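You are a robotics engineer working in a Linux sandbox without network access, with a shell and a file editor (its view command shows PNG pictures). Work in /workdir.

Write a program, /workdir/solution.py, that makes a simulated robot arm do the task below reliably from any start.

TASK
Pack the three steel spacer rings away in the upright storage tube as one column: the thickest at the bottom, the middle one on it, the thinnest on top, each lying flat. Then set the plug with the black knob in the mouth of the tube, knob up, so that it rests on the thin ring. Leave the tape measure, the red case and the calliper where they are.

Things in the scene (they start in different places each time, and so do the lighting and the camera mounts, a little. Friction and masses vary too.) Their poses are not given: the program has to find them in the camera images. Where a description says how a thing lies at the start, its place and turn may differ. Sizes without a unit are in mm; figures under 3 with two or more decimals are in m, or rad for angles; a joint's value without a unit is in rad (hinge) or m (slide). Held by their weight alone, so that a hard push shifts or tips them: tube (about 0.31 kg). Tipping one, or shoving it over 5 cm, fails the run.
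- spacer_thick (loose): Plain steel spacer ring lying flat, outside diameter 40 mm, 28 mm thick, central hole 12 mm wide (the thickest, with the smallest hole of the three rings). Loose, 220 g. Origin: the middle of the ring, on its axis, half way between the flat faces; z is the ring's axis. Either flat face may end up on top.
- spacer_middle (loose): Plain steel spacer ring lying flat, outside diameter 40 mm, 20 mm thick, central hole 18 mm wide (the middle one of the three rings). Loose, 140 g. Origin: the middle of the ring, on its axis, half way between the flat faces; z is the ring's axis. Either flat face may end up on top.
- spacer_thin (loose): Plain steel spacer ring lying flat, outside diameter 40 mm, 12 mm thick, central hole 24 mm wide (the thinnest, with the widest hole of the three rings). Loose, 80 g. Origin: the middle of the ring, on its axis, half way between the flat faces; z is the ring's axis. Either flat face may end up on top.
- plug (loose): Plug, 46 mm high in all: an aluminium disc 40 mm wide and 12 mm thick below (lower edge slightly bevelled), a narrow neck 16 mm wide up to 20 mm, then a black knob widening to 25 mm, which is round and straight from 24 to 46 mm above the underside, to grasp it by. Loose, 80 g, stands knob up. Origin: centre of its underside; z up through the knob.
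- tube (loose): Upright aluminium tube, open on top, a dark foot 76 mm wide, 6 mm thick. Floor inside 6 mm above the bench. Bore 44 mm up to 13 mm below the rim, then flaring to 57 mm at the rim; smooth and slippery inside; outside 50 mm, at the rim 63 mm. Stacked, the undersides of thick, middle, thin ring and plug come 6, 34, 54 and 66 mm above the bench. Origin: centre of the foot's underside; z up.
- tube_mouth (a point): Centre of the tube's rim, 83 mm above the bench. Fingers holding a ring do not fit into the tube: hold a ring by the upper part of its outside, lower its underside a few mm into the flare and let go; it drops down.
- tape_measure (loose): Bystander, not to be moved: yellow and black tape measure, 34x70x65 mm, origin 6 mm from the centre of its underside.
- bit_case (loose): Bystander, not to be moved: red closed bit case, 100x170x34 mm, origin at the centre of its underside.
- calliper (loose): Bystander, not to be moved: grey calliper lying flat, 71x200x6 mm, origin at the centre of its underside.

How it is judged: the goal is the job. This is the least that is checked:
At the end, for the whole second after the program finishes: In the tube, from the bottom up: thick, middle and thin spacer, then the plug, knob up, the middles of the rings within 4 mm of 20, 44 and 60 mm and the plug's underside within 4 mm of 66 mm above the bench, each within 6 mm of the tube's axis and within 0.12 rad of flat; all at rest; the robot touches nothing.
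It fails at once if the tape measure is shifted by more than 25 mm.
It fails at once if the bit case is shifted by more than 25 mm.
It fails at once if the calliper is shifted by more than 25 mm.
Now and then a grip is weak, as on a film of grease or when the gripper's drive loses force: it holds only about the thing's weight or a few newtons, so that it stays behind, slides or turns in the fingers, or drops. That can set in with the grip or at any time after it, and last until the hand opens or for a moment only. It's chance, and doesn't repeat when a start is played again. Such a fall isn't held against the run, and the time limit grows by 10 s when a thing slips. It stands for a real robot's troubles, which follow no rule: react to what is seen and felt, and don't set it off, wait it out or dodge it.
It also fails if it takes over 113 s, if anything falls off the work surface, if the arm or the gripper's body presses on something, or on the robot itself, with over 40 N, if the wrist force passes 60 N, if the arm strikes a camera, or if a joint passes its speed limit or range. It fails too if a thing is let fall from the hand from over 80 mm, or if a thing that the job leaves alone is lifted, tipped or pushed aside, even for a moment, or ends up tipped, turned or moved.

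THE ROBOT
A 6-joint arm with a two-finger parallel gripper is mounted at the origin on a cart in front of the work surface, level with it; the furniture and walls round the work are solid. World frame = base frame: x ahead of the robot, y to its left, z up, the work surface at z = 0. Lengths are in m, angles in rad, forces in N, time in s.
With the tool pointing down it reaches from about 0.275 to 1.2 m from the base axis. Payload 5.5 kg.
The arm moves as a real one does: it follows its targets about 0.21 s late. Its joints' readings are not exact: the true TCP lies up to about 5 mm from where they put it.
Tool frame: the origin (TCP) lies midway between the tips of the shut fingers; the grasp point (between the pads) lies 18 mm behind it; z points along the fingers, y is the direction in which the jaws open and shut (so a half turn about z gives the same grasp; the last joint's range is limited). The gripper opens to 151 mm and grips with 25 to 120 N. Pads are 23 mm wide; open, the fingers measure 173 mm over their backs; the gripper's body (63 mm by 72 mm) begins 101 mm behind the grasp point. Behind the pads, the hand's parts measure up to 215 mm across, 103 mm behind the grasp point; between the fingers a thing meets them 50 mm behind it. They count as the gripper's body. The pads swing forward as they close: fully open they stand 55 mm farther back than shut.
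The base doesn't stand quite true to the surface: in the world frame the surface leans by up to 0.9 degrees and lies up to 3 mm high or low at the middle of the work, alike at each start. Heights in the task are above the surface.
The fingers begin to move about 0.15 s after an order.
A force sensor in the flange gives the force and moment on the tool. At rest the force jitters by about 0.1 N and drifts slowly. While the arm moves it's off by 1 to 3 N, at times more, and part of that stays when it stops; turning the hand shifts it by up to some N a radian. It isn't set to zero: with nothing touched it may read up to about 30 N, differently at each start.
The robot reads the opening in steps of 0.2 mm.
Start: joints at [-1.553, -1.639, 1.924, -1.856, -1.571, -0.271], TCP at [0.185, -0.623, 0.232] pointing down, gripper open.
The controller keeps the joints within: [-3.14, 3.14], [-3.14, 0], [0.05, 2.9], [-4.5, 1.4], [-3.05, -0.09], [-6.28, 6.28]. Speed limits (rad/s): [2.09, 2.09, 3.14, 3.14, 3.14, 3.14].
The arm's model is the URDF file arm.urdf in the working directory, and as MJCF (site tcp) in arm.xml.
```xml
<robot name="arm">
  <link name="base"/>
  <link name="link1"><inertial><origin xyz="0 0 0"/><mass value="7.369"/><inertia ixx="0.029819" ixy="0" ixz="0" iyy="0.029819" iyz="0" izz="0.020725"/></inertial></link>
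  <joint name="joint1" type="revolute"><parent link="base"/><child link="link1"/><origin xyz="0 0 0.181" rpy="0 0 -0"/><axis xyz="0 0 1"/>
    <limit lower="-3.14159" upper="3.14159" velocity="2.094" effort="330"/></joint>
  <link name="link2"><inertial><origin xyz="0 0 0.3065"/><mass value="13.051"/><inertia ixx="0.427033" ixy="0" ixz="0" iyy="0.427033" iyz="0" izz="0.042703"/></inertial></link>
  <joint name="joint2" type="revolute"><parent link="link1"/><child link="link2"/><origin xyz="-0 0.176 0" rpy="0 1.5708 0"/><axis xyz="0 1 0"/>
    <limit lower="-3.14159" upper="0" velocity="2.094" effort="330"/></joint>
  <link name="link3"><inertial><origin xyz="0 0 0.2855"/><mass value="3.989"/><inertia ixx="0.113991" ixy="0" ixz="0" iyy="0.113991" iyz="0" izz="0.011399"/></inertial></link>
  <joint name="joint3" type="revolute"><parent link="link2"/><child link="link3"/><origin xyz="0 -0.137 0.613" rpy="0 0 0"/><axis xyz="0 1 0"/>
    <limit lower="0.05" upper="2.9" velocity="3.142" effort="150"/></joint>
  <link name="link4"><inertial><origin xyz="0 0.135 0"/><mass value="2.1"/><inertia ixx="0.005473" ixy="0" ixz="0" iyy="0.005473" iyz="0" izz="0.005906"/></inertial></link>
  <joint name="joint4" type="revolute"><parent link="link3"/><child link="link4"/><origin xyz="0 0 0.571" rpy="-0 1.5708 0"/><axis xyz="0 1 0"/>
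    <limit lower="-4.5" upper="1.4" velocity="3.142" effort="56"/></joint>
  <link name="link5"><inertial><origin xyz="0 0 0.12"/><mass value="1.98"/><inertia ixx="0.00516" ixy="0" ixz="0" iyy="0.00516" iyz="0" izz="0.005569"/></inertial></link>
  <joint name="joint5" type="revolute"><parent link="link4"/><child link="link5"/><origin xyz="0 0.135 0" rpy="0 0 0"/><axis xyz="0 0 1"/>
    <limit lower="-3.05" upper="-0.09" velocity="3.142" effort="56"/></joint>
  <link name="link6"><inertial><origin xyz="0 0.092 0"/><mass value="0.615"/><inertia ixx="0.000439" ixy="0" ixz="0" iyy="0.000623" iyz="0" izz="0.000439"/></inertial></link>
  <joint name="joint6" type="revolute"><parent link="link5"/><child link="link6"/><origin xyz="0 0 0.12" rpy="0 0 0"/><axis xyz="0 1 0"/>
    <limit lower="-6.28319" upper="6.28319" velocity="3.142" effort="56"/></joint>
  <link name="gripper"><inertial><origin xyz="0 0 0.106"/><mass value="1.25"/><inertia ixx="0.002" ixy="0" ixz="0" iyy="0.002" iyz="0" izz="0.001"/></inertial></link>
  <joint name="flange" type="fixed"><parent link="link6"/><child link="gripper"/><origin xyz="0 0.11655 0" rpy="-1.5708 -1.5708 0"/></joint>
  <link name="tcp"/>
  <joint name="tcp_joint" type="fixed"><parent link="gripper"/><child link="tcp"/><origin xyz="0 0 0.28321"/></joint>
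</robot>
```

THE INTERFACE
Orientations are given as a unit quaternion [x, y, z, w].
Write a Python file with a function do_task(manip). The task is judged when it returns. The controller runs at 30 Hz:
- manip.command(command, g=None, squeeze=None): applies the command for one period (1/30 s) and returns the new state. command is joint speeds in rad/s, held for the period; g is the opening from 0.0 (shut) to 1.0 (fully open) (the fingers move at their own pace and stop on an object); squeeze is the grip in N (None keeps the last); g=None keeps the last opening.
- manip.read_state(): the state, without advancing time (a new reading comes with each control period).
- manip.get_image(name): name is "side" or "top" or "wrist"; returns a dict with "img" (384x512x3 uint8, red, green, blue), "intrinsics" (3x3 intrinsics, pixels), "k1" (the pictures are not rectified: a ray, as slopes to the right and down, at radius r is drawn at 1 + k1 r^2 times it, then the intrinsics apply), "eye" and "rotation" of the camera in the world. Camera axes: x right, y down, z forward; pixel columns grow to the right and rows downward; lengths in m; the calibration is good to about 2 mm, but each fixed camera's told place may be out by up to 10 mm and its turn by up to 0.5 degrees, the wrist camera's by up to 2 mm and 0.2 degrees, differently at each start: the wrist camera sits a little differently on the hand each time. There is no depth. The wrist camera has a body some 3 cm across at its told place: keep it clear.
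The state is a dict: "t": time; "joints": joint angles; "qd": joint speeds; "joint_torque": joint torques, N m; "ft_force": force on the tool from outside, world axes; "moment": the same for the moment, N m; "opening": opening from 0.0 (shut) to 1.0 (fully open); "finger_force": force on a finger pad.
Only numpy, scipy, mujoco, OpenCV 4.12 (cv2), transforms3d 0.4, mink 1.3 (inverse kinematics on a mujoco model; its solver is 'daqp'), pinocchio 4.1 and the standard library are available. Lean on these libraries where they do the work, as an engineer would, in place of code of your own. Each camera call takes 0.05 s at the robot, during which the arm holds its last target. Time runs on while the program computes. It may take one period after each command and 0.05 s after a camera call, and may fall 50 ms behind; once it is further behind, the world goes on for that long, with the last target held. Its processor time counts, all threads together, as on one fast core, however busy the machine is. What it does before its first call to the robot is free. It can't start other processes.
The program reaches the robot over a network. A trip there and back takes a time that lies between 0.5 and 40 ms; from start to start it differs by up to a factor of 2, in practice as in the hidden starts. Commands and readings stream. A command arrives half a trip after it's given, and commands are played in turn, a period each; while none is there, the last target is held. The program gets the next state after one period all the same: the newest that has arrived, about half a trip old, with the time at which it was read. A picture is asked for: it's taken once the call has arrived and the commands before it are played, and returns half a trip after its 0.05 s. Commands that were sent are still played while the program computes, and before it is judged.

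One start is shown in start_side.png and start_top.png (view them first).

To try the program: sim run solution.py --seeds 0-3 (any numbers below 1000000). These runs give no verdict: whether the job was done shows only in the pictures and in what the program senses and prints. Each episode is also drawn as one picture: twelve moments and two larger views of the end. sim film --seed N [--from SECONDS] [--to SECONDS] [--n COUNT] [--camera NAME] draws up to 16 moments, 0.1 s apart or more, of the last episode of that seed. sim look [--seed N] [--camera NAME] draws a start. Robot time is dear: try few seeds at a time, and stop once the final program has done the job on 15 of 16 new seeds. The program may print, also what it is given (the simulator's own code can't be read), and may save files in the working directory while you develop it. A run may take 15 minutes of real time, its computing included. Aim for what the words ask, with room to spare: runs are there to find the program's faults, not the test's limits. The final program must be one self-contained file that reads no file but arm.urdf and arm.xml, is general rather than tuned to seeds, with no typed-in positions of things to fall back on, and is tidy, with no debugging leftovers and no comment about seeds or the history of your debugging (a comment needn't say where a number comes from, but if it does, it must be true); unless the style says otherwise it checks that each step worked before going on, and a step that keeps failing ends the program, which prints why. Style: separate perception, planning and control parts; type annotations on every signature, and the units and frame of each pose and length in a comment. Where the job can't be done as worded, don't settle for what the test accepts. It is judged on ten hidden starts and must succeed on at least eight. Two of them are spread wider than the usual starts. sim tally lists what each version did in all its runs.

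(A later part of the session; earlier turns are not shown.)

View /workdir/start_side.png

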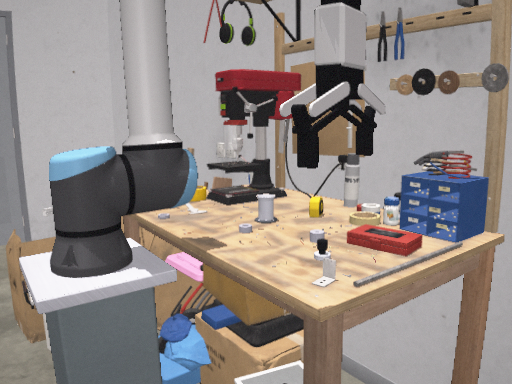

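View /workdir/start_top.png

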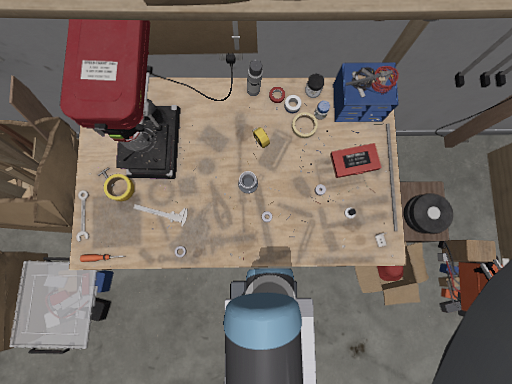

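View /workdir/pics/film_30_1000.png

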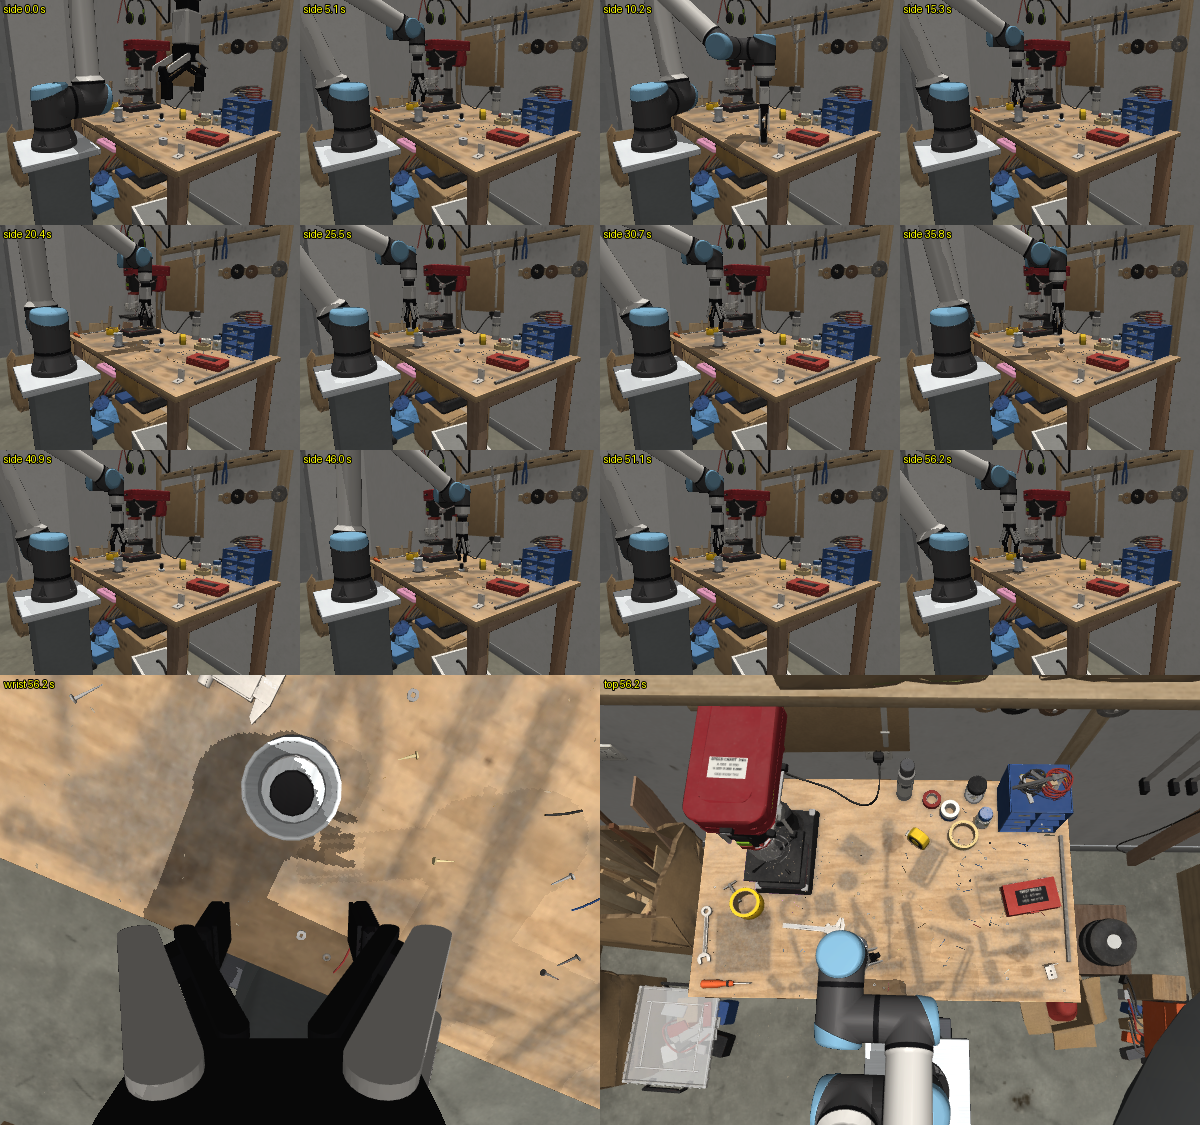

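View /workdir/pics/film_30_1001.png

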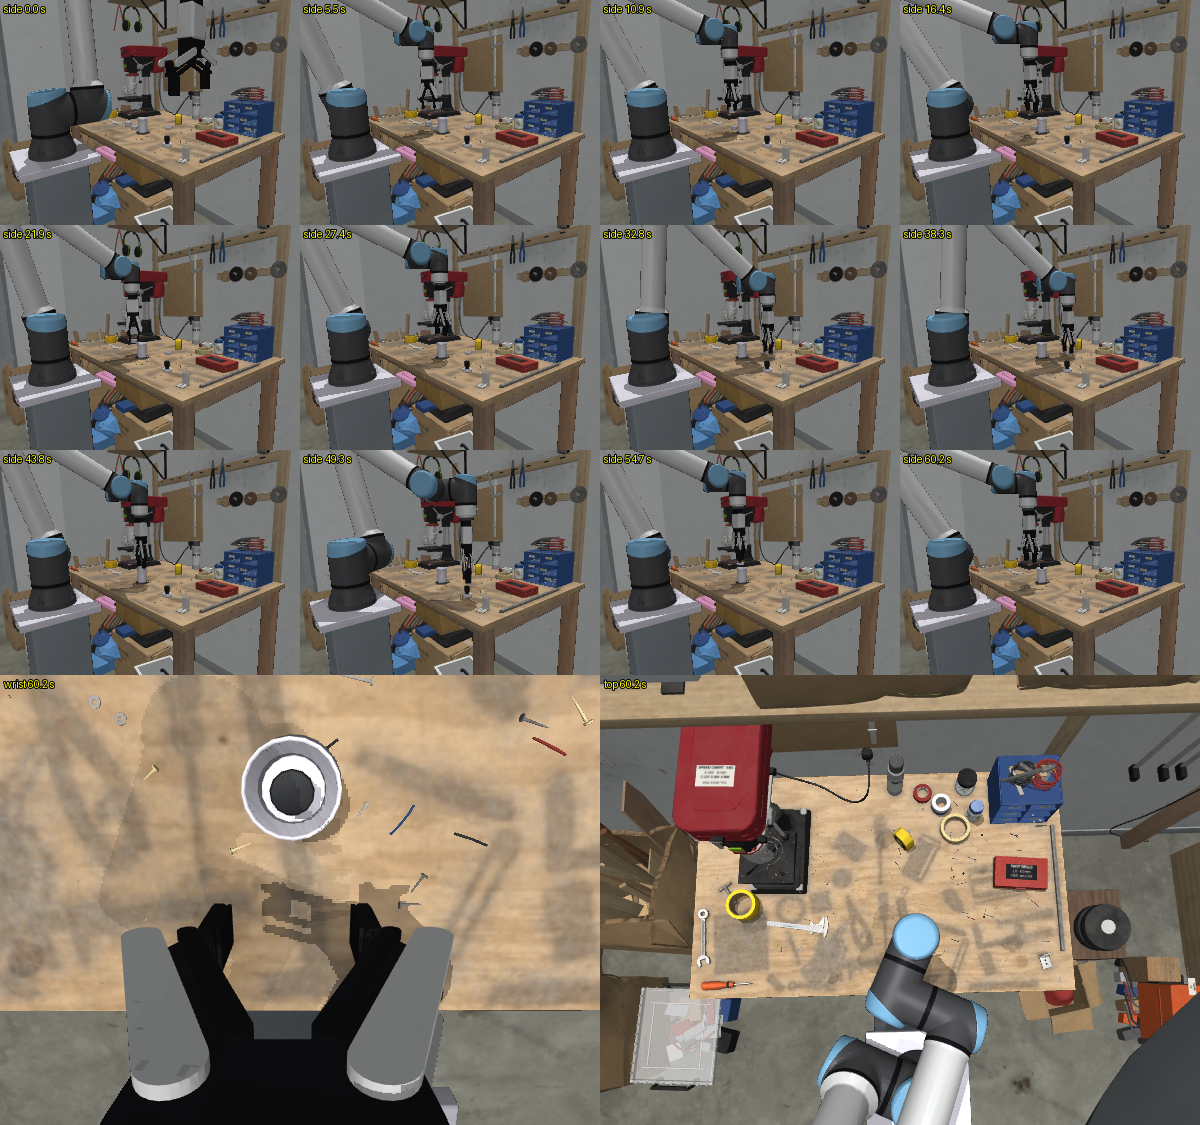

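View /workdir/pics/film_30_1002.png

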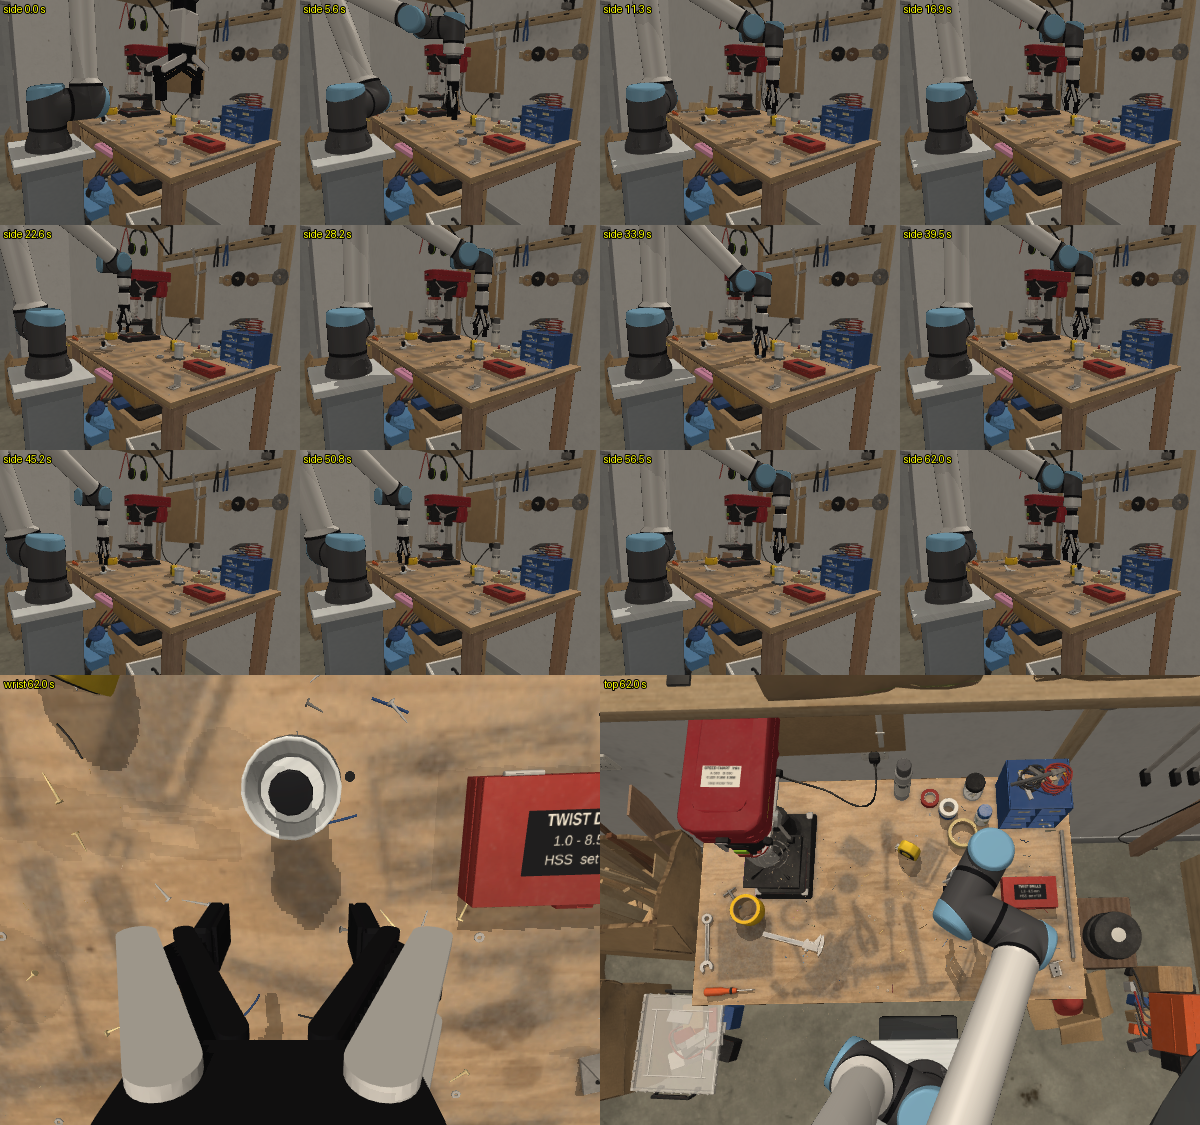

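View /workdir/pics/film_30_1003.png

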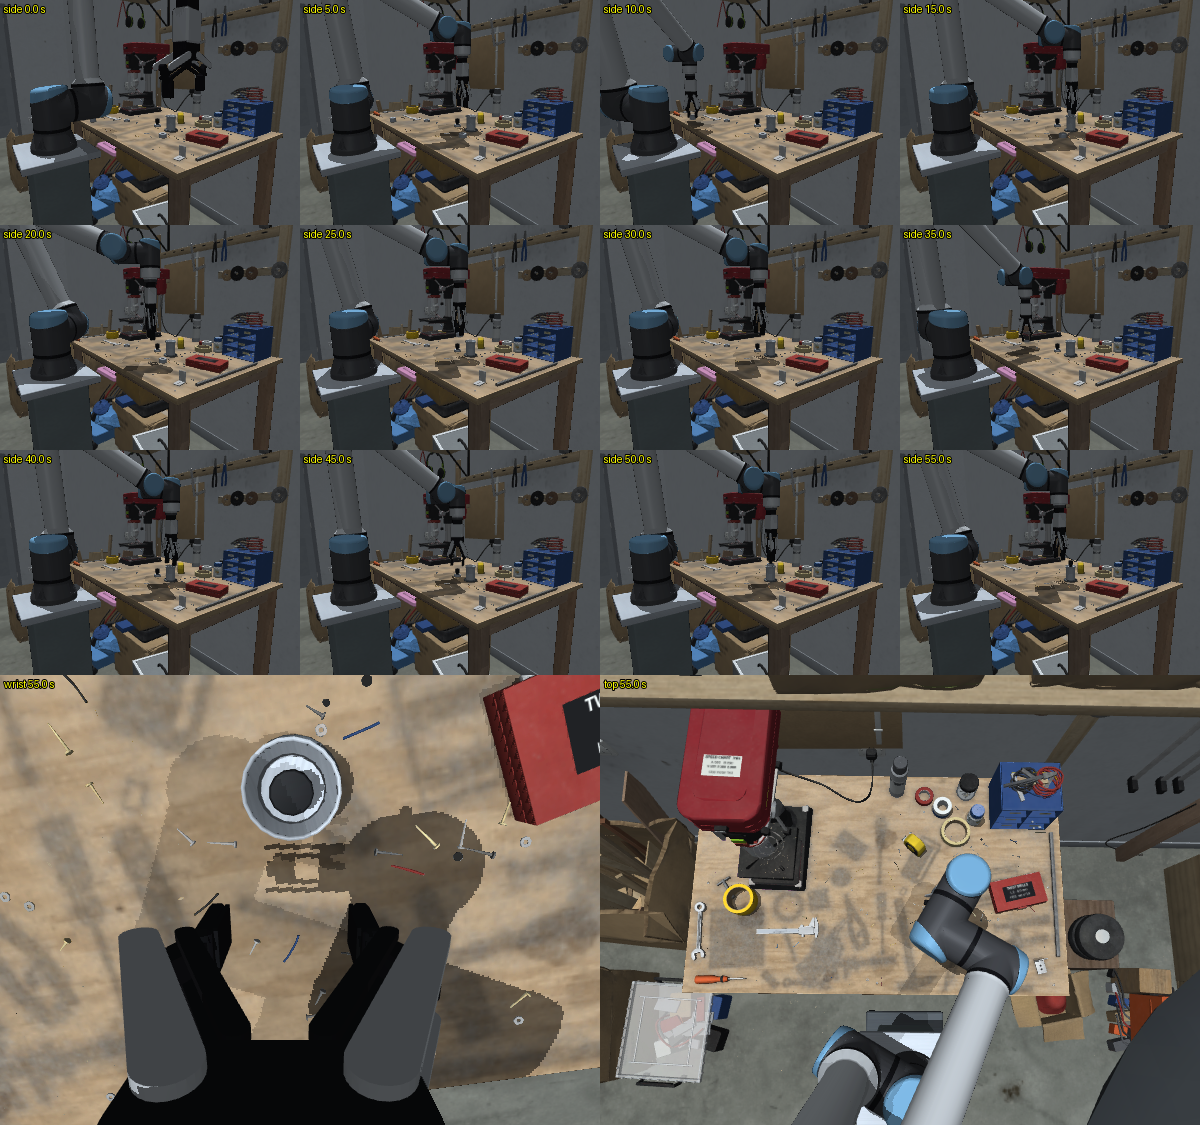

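```bash
cd /workdir && sim run solution.py --seeds 1004-1007
```

```text
seed 1004: ran (62.83 s, 0.67 s of it while the program computed)
  peaks (forces smoothed over 0.04 s; joint_speed as a share of its limit): {'wrist_N': 11.04, 'joint_speed': 0.66}
  printed:
    [ 17.9 s] thick ring: seated (-1.8 mm in height, 74% of its edge seen)
    [ 29.8 s] middle ring: seated (-1.7 mm in height, 76% of its edge seen)
    [ 36.7 s] thin ring: it slipped out of the fingers
    [ 49.0 s] thin ring: seated (+2.6 mm in height, 59% of its edge seen)
    [ 61.4 s] plug: seated (-2.8 mm in height, 70% of its edge seen)
    The tube is packed and plugged.
seed 1005: ran (57.63 s, 0.75 s of it while the program computed)
  peaks (forces smoothed over 0.04 s; joint_speed as a share of its limit): {'wrist_N': 12.99, 'joint_speed': 0.5}
  printed:
    [ 16.9 s] thick ring: seated (-1.2 mm in height, 86% of its edge seen)
    [ 30.9 s] middle ring: seated (-1.1 mm in height, 86% of its edge seen)
    [ 43.2 s] thin ring: seated (-0.0 mm in height, 59% of its edge seen)
    [ 56.2 s] plug: seated (-2.2 mm in height, 62% of its edge seen)
    The tube is packed and plugged.
seed 1006: ran (60.48 s, 0.51 s of it while the program computed)
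  peaks (forces smoothed over 0.04 s; joint_speed as a share of its limit): {'wrist_N': 13.98, 'joint_speed': 0.6}
  printed:
    [  9.8 s] thick ring: it slipped out of the fingers
    [ 21.5 s] thick ring: seated (-1.0 mm in height, 94% of its edge seen)
    [ 34.1 s] middle ring: seated (-2.6 mm in height, 73% of its edge seen)
    [ 47.2 s] thin ring: seated (-3.1 mm in height, 53% of its edge seen)
    [ 59.1 s] plug: seated (-2.6 mm in height, 67% of its edge seen)
    The tube is packed and plugged.
seed 1007: ran (56.12 s, 0.64 s of it while the program computed)
  peaks (forces smoothed over 0.04 s; joint_speed as a share of its limit): {'wrist_N': 13.19, 'joint_speed': 0.54}
  printed:
    [ 16.9 s] thick ring: seated (-0.6 mm in height, 92% of its edge seen)
    [ 29.0 s] middle ring: seated (-2.0 mm in height, 65% of its edge seen)
    [ 41.8 s] thin ring: seated (-0.6 mm in height, 64% of its edge seen)
    [ 54.7 s] plug: seated (-1.5 mm in height, 71% of its edge seen)
    The tube is packed and plugged.
seed 1004 drawn, picture: /workdir/pics/film_34_1004.png
seed 1005 drawn, picture: /workdir/pics/film_34_1005.png
seed 1006 drawn, picture: /workdir/pics/film_34_1006.png
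seed 1007 drawn, picture: /workdir/pics/film_34_1007.png
4 run
```

```bash
cd /workdir && cat > ends.py <<'E'
import sys,glob,cv2,numpy as np
rows=[]
for s in sys.argv[1:]:
    im=cv2.imread(sorted(glob.glob(f'pics/film_*_{s}.png'))[-1])
    a=np.vstack([im[0:225,0:300],im[450:675,900:1200]])
    r=np.hstack([a,im[675:1125]]); cv2.putText(r,s,(310,440),0,0.8,(0,255,255),2); rows.append(r)
cv2.imwrite('m.png',np.vstack(rows))
E
python ends.py 1004 1005 1006 1007
```

View /workdir/m.png

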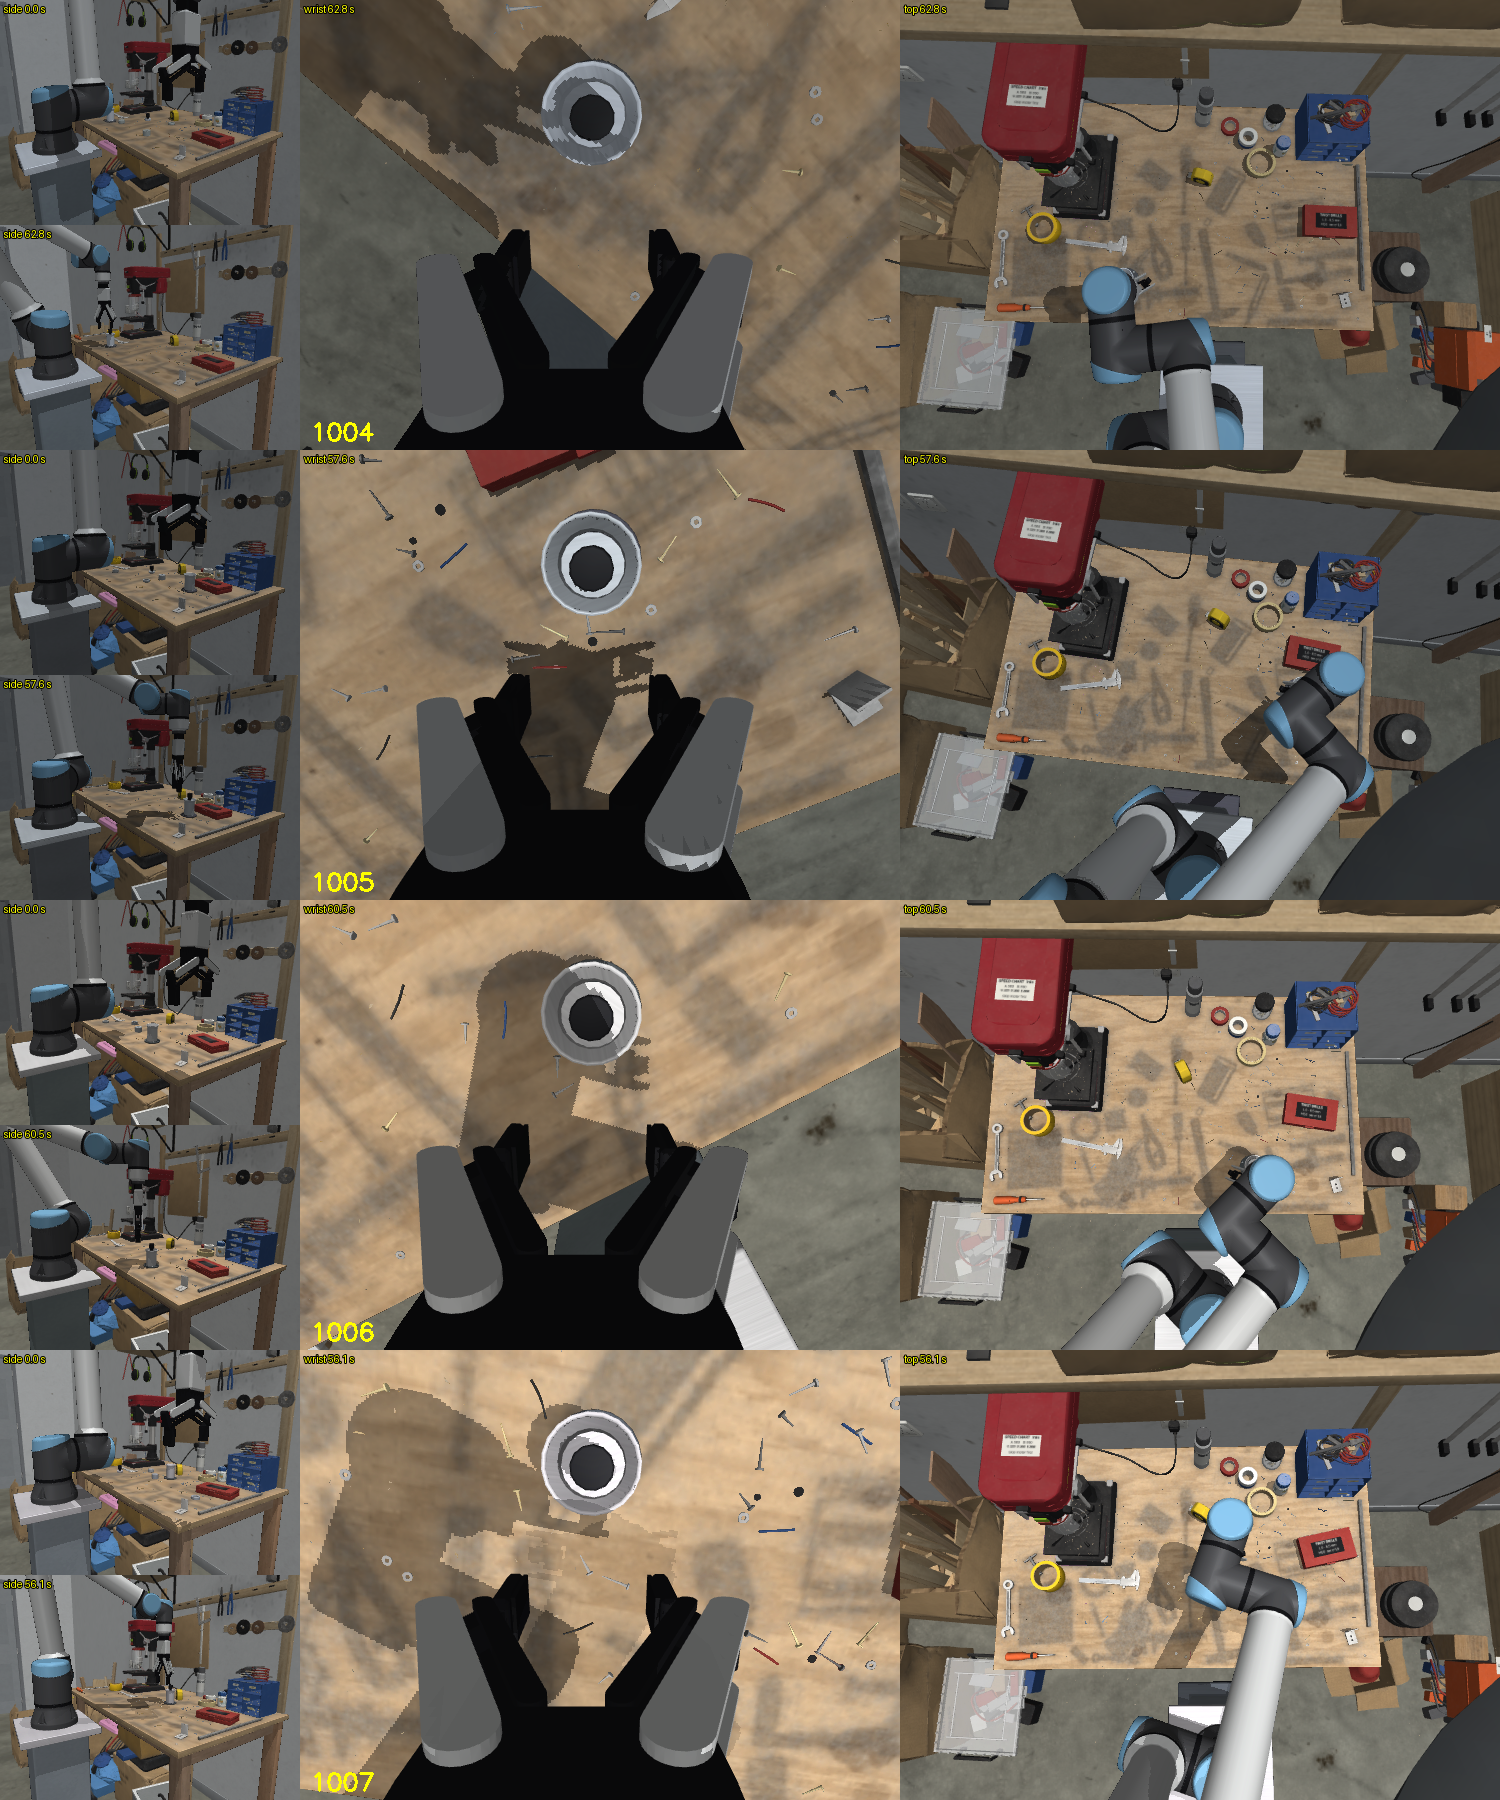

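```bash
cd /workdir && sim run solution.py --seeds 1008-1011 && python ends.py 1008 1009 1010 1011
```

View /workdir/m.png

```text
seed 1008: ran (56.25 s, 0.6 s of it while the program computed)
  peaks (forces smoothed over 0.04 s; joint_speed as a share of its limit): {'wrist_N': 13.18, 'joint_speed': 0.47}
  printed:
    [ 16.1 s] thick ring: seated (-1.4 mm in height, 86% of its edge seen)
    [ 29.0 s] middle ring: seated (-2.5 mm in height, 72% of its edge seen)
    [ 41.7 s] thin ring: seated (+0.9 mm in height, 57% of its edge seen)
    [ 54.9 s] plug: seated (-2.4 mm in height, 66% of its edge seen)
    The tube is packed and plugged.
seed 1009: ran (55.73 s, 0.58 s of it while the program computed)
  peaks (forces smoothed over 0.04 s; joint_speed as a share of its limit): {'wrist_N': 13.05, 'joint_speed': 0.52}
  printed:
    [ 16.8 s] thick ring: seated (-1.6 mm in height, 96% of its edge seen)
    [ 29.2 s] middle ring: seated (-0.2 mm in height, 79% of its edge seen)
    [ 41.9 s] thin ring: seated (-1.5 mm in height, 65% of its edge seen)
    [ 54.3 s] plug: seated (-2.1 mm in height, 71% of its edge seen)
    The tube is packed and plugged.
seed 1010: ran (63.27 s, 0.82 s of it while the program computed)
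  peaks (forces smoothed over 0.04 s; joint_speed as a share of its limit): {'wrist_N': 13.15, 'joint_speed': 0.59}
  printed:
    [ 21.6 s] thick ring: seated (-1.0 mm in height, 95% of its edge seen)
    [ 34.0 s] middle ring: seated (-0.9 mm in height, 72% of its edge seen)
    [ 48.3 s] thin ring: seated (-0.9 mm in height, 58% of its edge seen)
    [ 61.9 s] plug: seated (-2.1 mm in height, 68% of its edge seen)
    The tube is packed and plugged.
seed 1011: ran (59.41 s, 0.82 s of it while the program computed)
  peaks (forces smoothed over 0.04 s; joint_speed as a share of its limit): {'wrist_N': 13.04, 'joint_speed': 0.48}
  printed:
    [ 16.4 s] thick ring: seated (-1.3 mm in height, 94% of its edge seen)
    [ 28.1 s] middle ring: seated (-1.2 mm in height, 73% of its edge seen)
    [ 39.6 s] thin ring: seated (+1.2 mm in height, 59% of its edge seen)
    [ 45.8 s] plug: it slipped out of the fingers
    [ 58.0 s] plug: seated (-2.0 mm in height, 71% of its edge seen)
    The tube is packed and plugged.
seed 1008 drawn, picture: /workdir/pics/film_38_1008.png
seed 1009 drawn, picture: /workdir/pics/film_38_1009.png
seed 1010 drawn, picture: /workdir/pics/film_38_1010.png
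seed 1011 drawn, picture: /workdir/pics/film_38_1011.png
4 run
```

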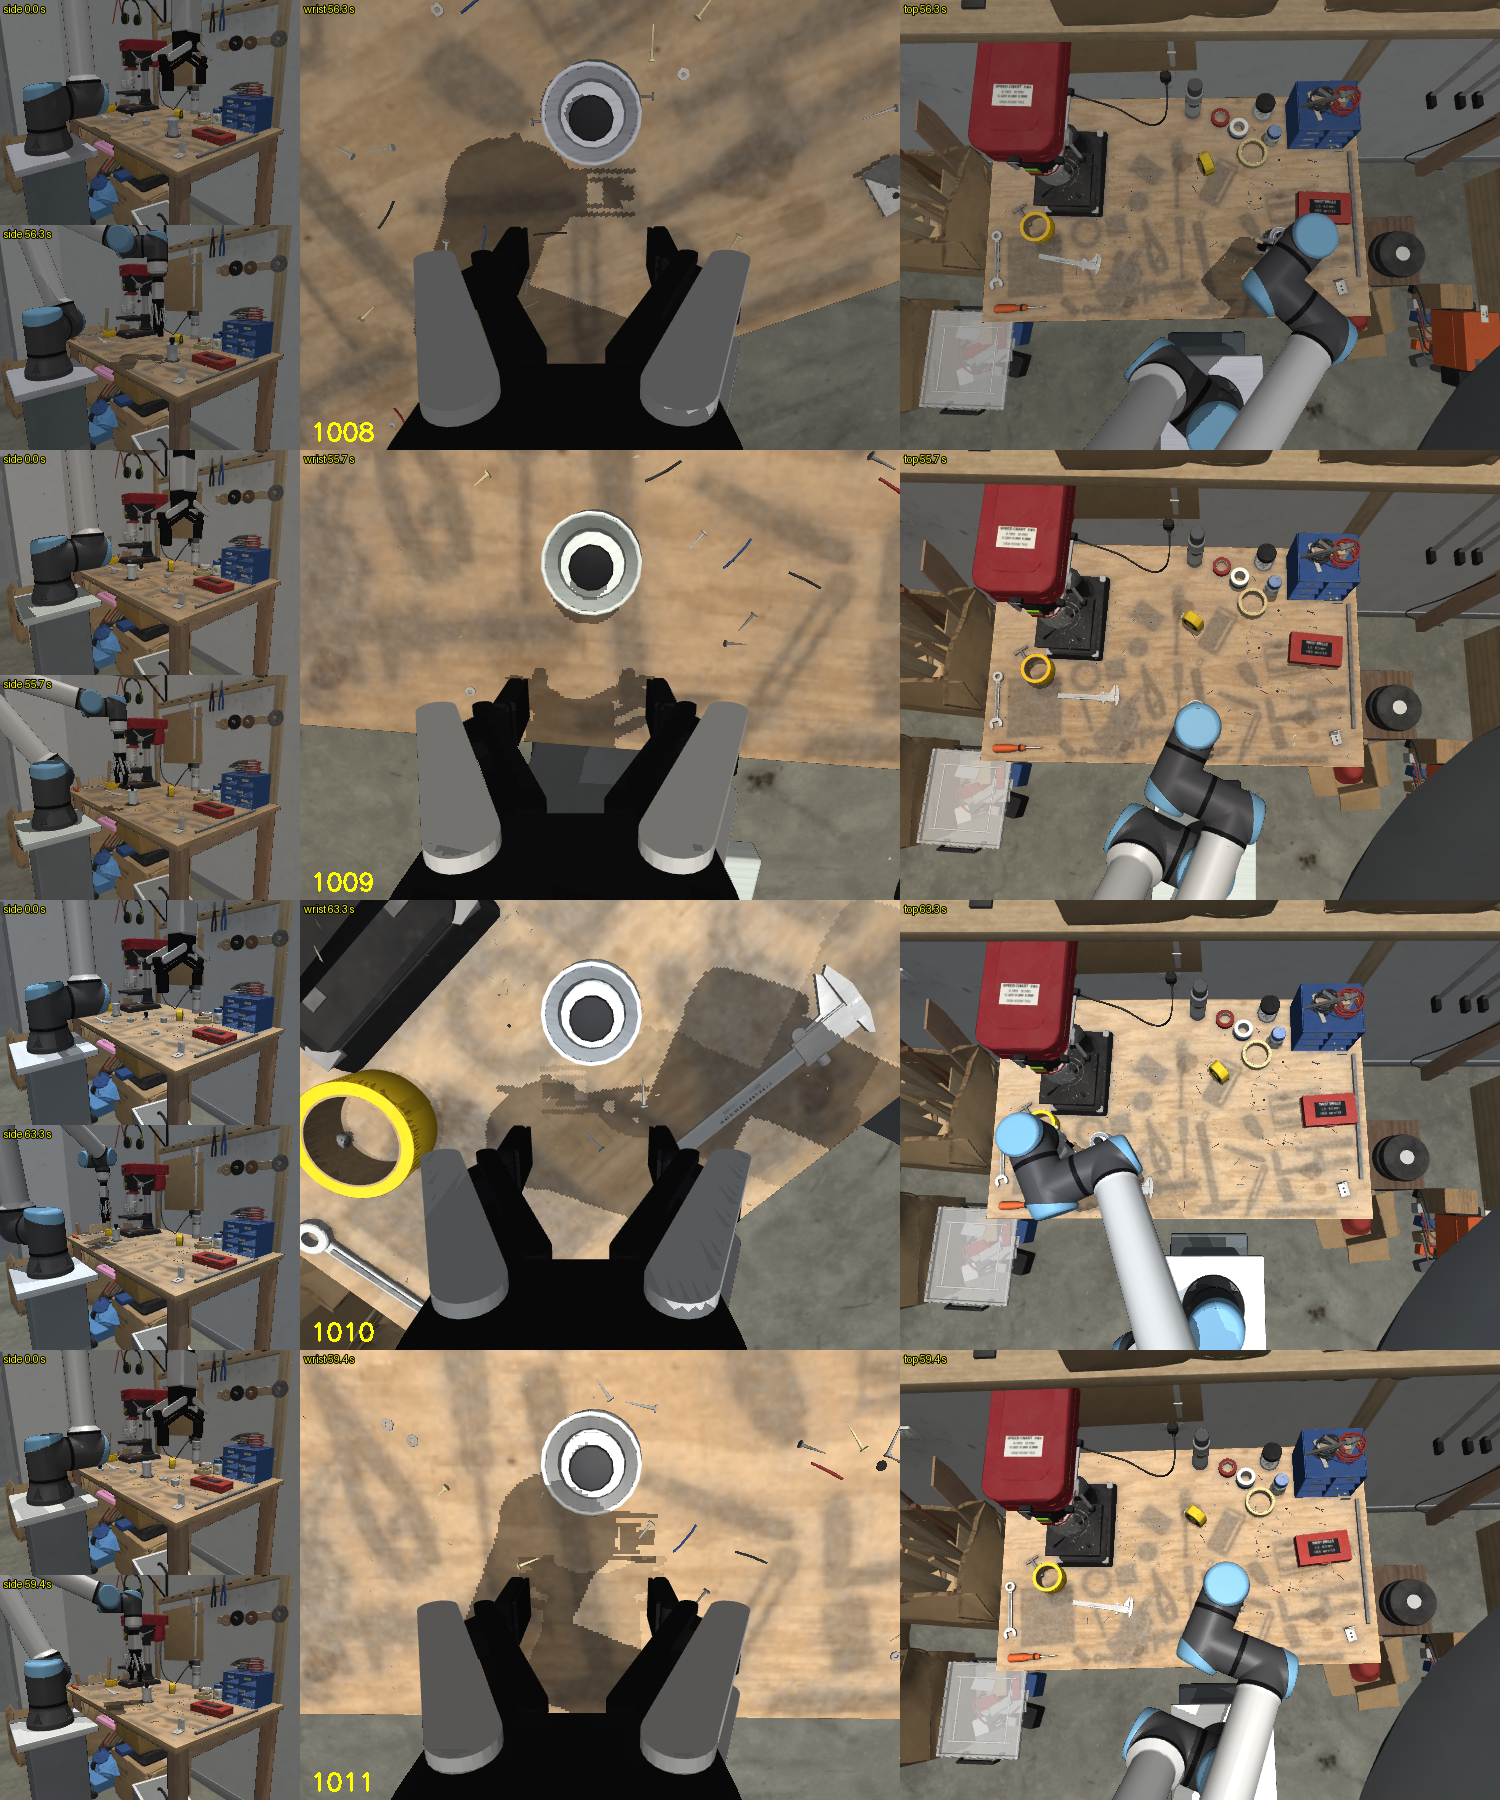

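```bash
cd /workdir && sim run solution.py --seeds 1012-1015 && python ends.py 1012 1013 1014 1015; sim tally; md5sum solution.py
```

View /workdir/m.png

```text
seed 1012: ran (55.99 s, 0.88 s of it while the program computed)
  peaks (forces smoothed over 0.04 s; joint_speed as a share of its limit): {'wrist_N': 13.17, 'joint_speed': 0.55}
  printed:
    [ 17.3 s] thick ring: seated (-1.8 mm in height, 85% of its edge seen)
    [ 29.8 s] middle ring: seated (-0.6 mm in height, 68% of its edge seen)
    [ 41.9 s] thin ring: seated (-0.0 mm in height, 56% of its edge seen)
    [ 54.6 s] plug: seated (-3.2 mm in height, 64% of its edge seen)
    The tube is packed and plugged.
seed 1013: ran (55.28 s, 0.57 s of it while the program computed)
  peaks (forces smoothed over 0.04 s; joint_speed as a share of its limit): {'wrist_N': 12.07, 'joint_speed': 0.43}
  printed:
    [ 16.5 s] thick ring: seated (-0.1 mm in height, 96% of its edge seen)
    [ 29.3 s] middle ring: seated (-1.3 mm in height, 67% of its edge seen)
    [ 41.9 s] thin ring: seated (-1.2 mm in height, 55% of its edge seen)
    [ 53.9 s] plug: seated (-2.0 mm in height, 69% of its edge seen)
    The tube is packed and plugged.
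seed 1014: ran (61.24 s, 0.65 s of it while the program computed)
  peaks (forces smoothed over 0.04 s; joint_speed as a share of its limit): {'wrist_N': 13.51, 'joint_speed': 0.55}
  printed:
    [ 20.1 s] thick ring: seated (-1.5 mm in height, 91% of its edge seen)
    [ 33.4 s] middle ring: seated (-0.7 mm in height, 69% of its edge seen)
    [ 46.1 s] thin ring: seated (+0.2 mm in height, 54% of its edge seen)
    [ 59.9 s] plug: seated (-2.4 mm in height, 64% of its edge seen)
    The tube is packed and plugged.
seed 1015: ran (57.36 s, 0.61 s of it while the program computed)
  peaks (forces smoothed over 0.04 s; joint_speed as a share of its limit): {'wrist_N': 11.48, 'joint_speed': 0.53}
  printed:
    [ 17.8 s] thick ring: seated (-0.2 mm in height, 87% of its edge seen)
    [ 32.0 s] middle ring: seated (-0.2 mm in height, 64% of its edge seen)
    [ 44.1 s] thin ring: seated (-0.5 mm in height, 55% of its edge seen)
    [ 56.0 s] plug: seated (-2.0 mm in height, 66% of its edge seen)
    The tube is packed and plugged.
seed 1012 drawn, picture: /workdir/pics/film_42_1012.png
seed 1013 drawn, picture: /workdir/pics/film_42_1013.png
seed 1014 drawn, picture: /workdir/pics/film_42_1014.png
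seed 1015 drawn, picture: /workdir/pics/film_42_1015.png
4 run
version 1, probe1.py: 1 runs, on seeds 0; peak wrist force 0 N, highest fall 0 mm, largest shift of a thing to be left alone 1 mm
version 2, probe1.py: 1 runs, on seeds 0; peak wrist force 0 N, highest fall 0 mm, largest shift of a thing to be left alone 0 mm
version 3, probe2.py: 1 runs, on seeds 0; peak wrist force 62 N, highest fall 0 mm, largest shift of a thing to be left alone 0 mm
version 4, probe2.py: 1 runs, on seeds 0; peak wrist force 12 N, highest fall 0 mm, largest shift of a thing to be left alone 0 mm
version 5, dev.py: 3 runs, on seeds 0,15,34; peak wrist force 14 N, highest fall 46 mm, largest shift of a thing to be left alone 0 mm
version 6, probe3.py: 4 runs, on seeds 0-3; peak wrist force 9 N, highest fall 0 mm, largest shift of a thing to be left alone 0 mm
version 7, dev.py: 10 runs, on seeds 20,23,25,41,58,73,76,134; peak wrist force 40 N, highest fall 53 mm, largest shift of a thing to be left alone 1 mm
version 8, inj.py: 2 runs, on seeds 1,3; peak wrist force 14 N, highest fall 52 mm, largest shift of a thing to be left alone 0 mm
version 9, inj.py: 1 runs, on seeds 71; peak wrist force 12 N, highest fall 37 mm, largest shift of a thing to be left alone 0 mm
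version 10, inj.py: 1 runs, on seeds 109; peak wrist force 12 N, highest fall 38 mm, largest shift of a thing to be left alone 0 mm
version 11, inj.py: 1 runs, on seeds 129; peak wrist force 14 N, highest fall 45 mm, largest shift of a thing to be left alone 0 mm
version 12, solution.py as it stands: 16 runs, on seeds 1000-1015; peak wrist force 14 N, highest fall 54 mm, largest shift of a thing to be left alone 0 mm
81f77fb6a84ca828e7f8b78cbeb6017d  solution.py
```

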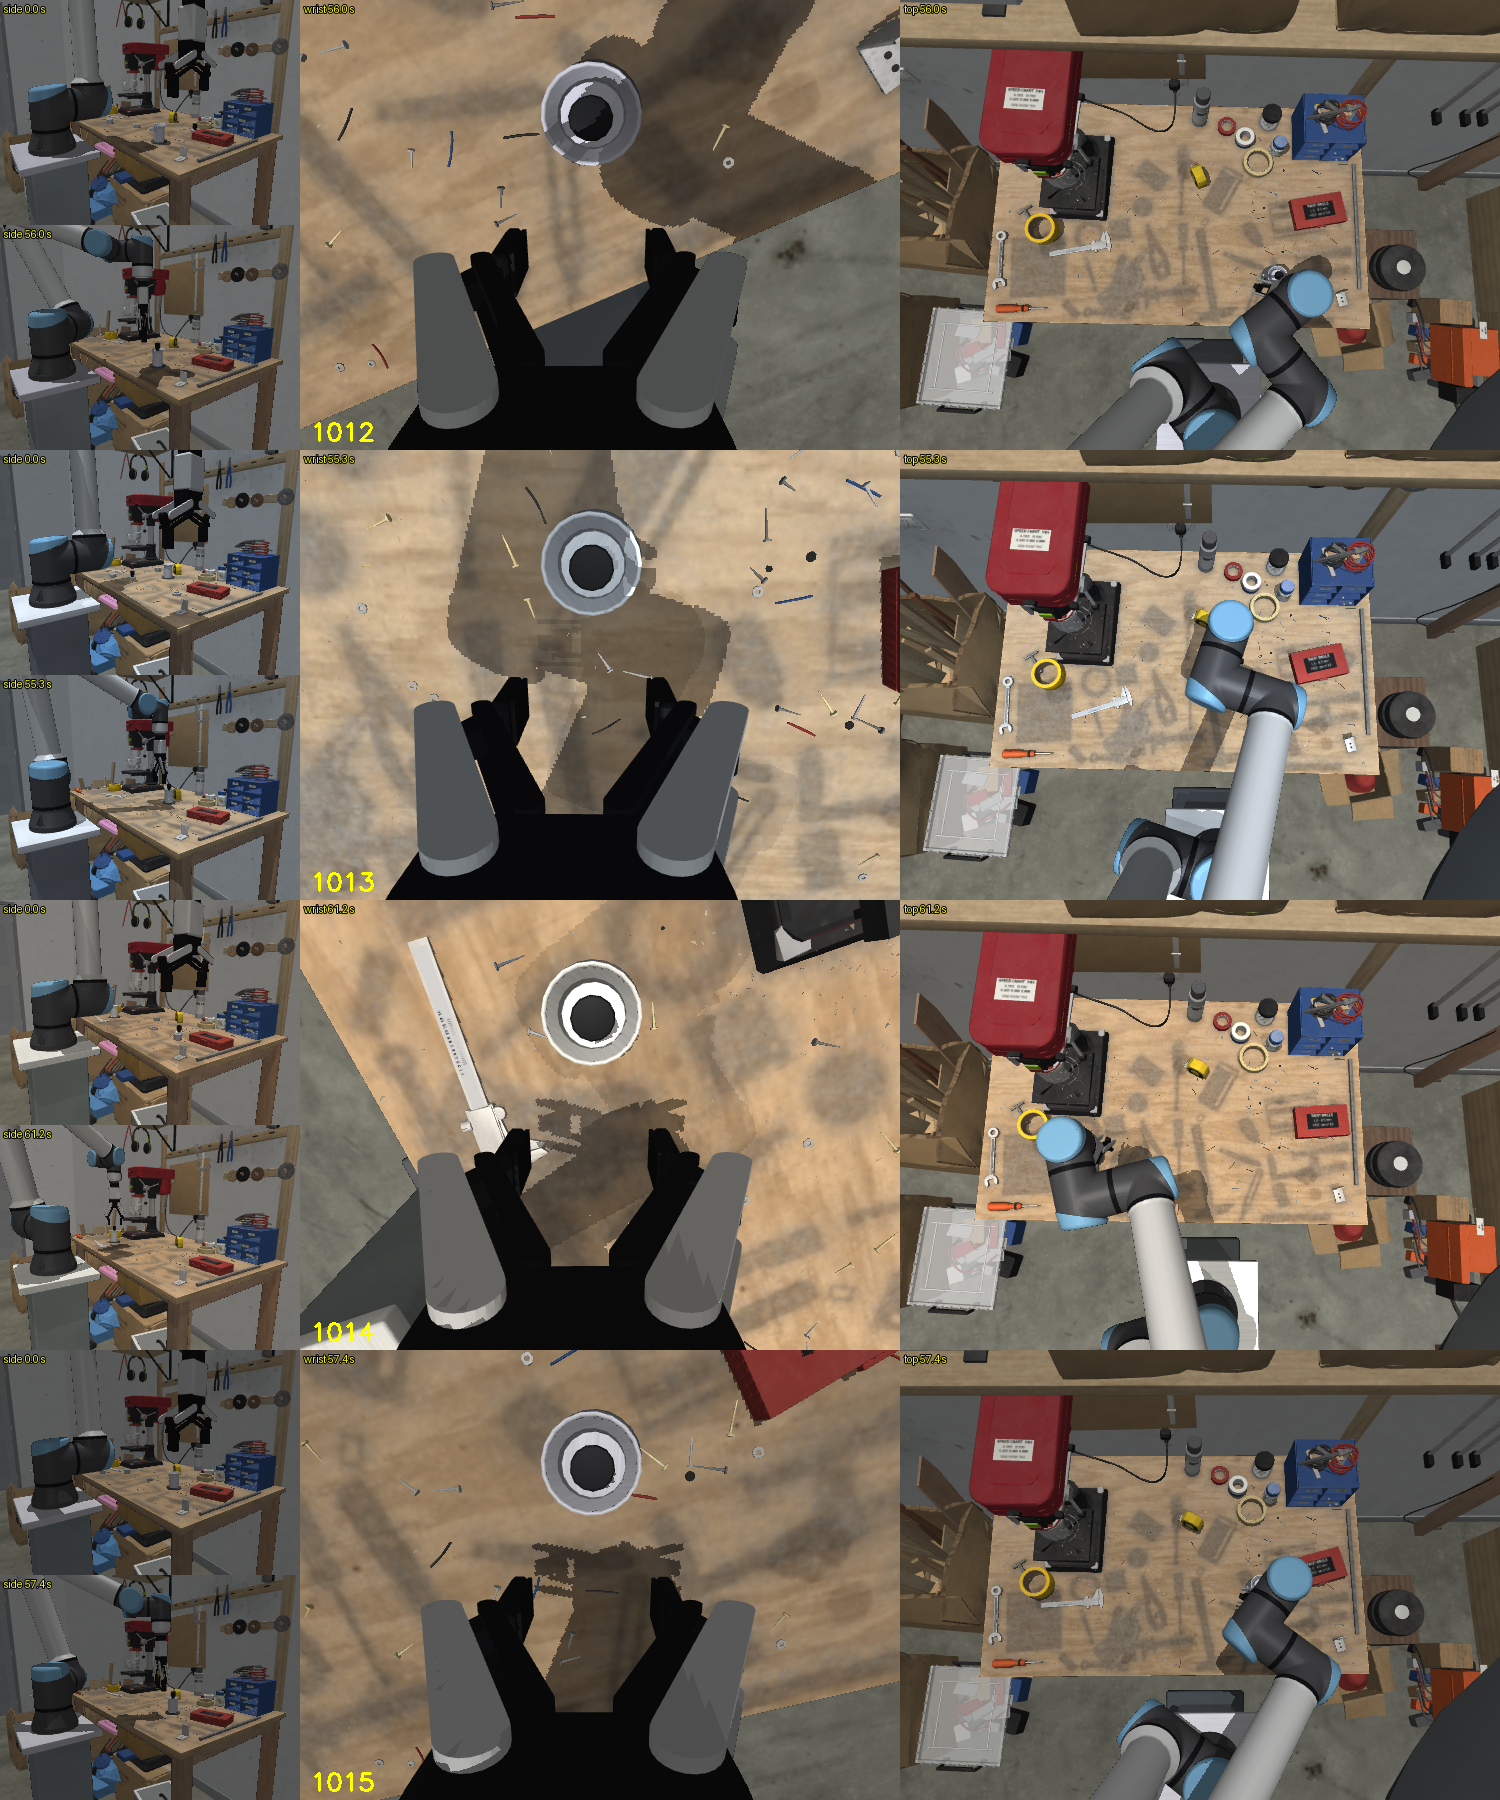

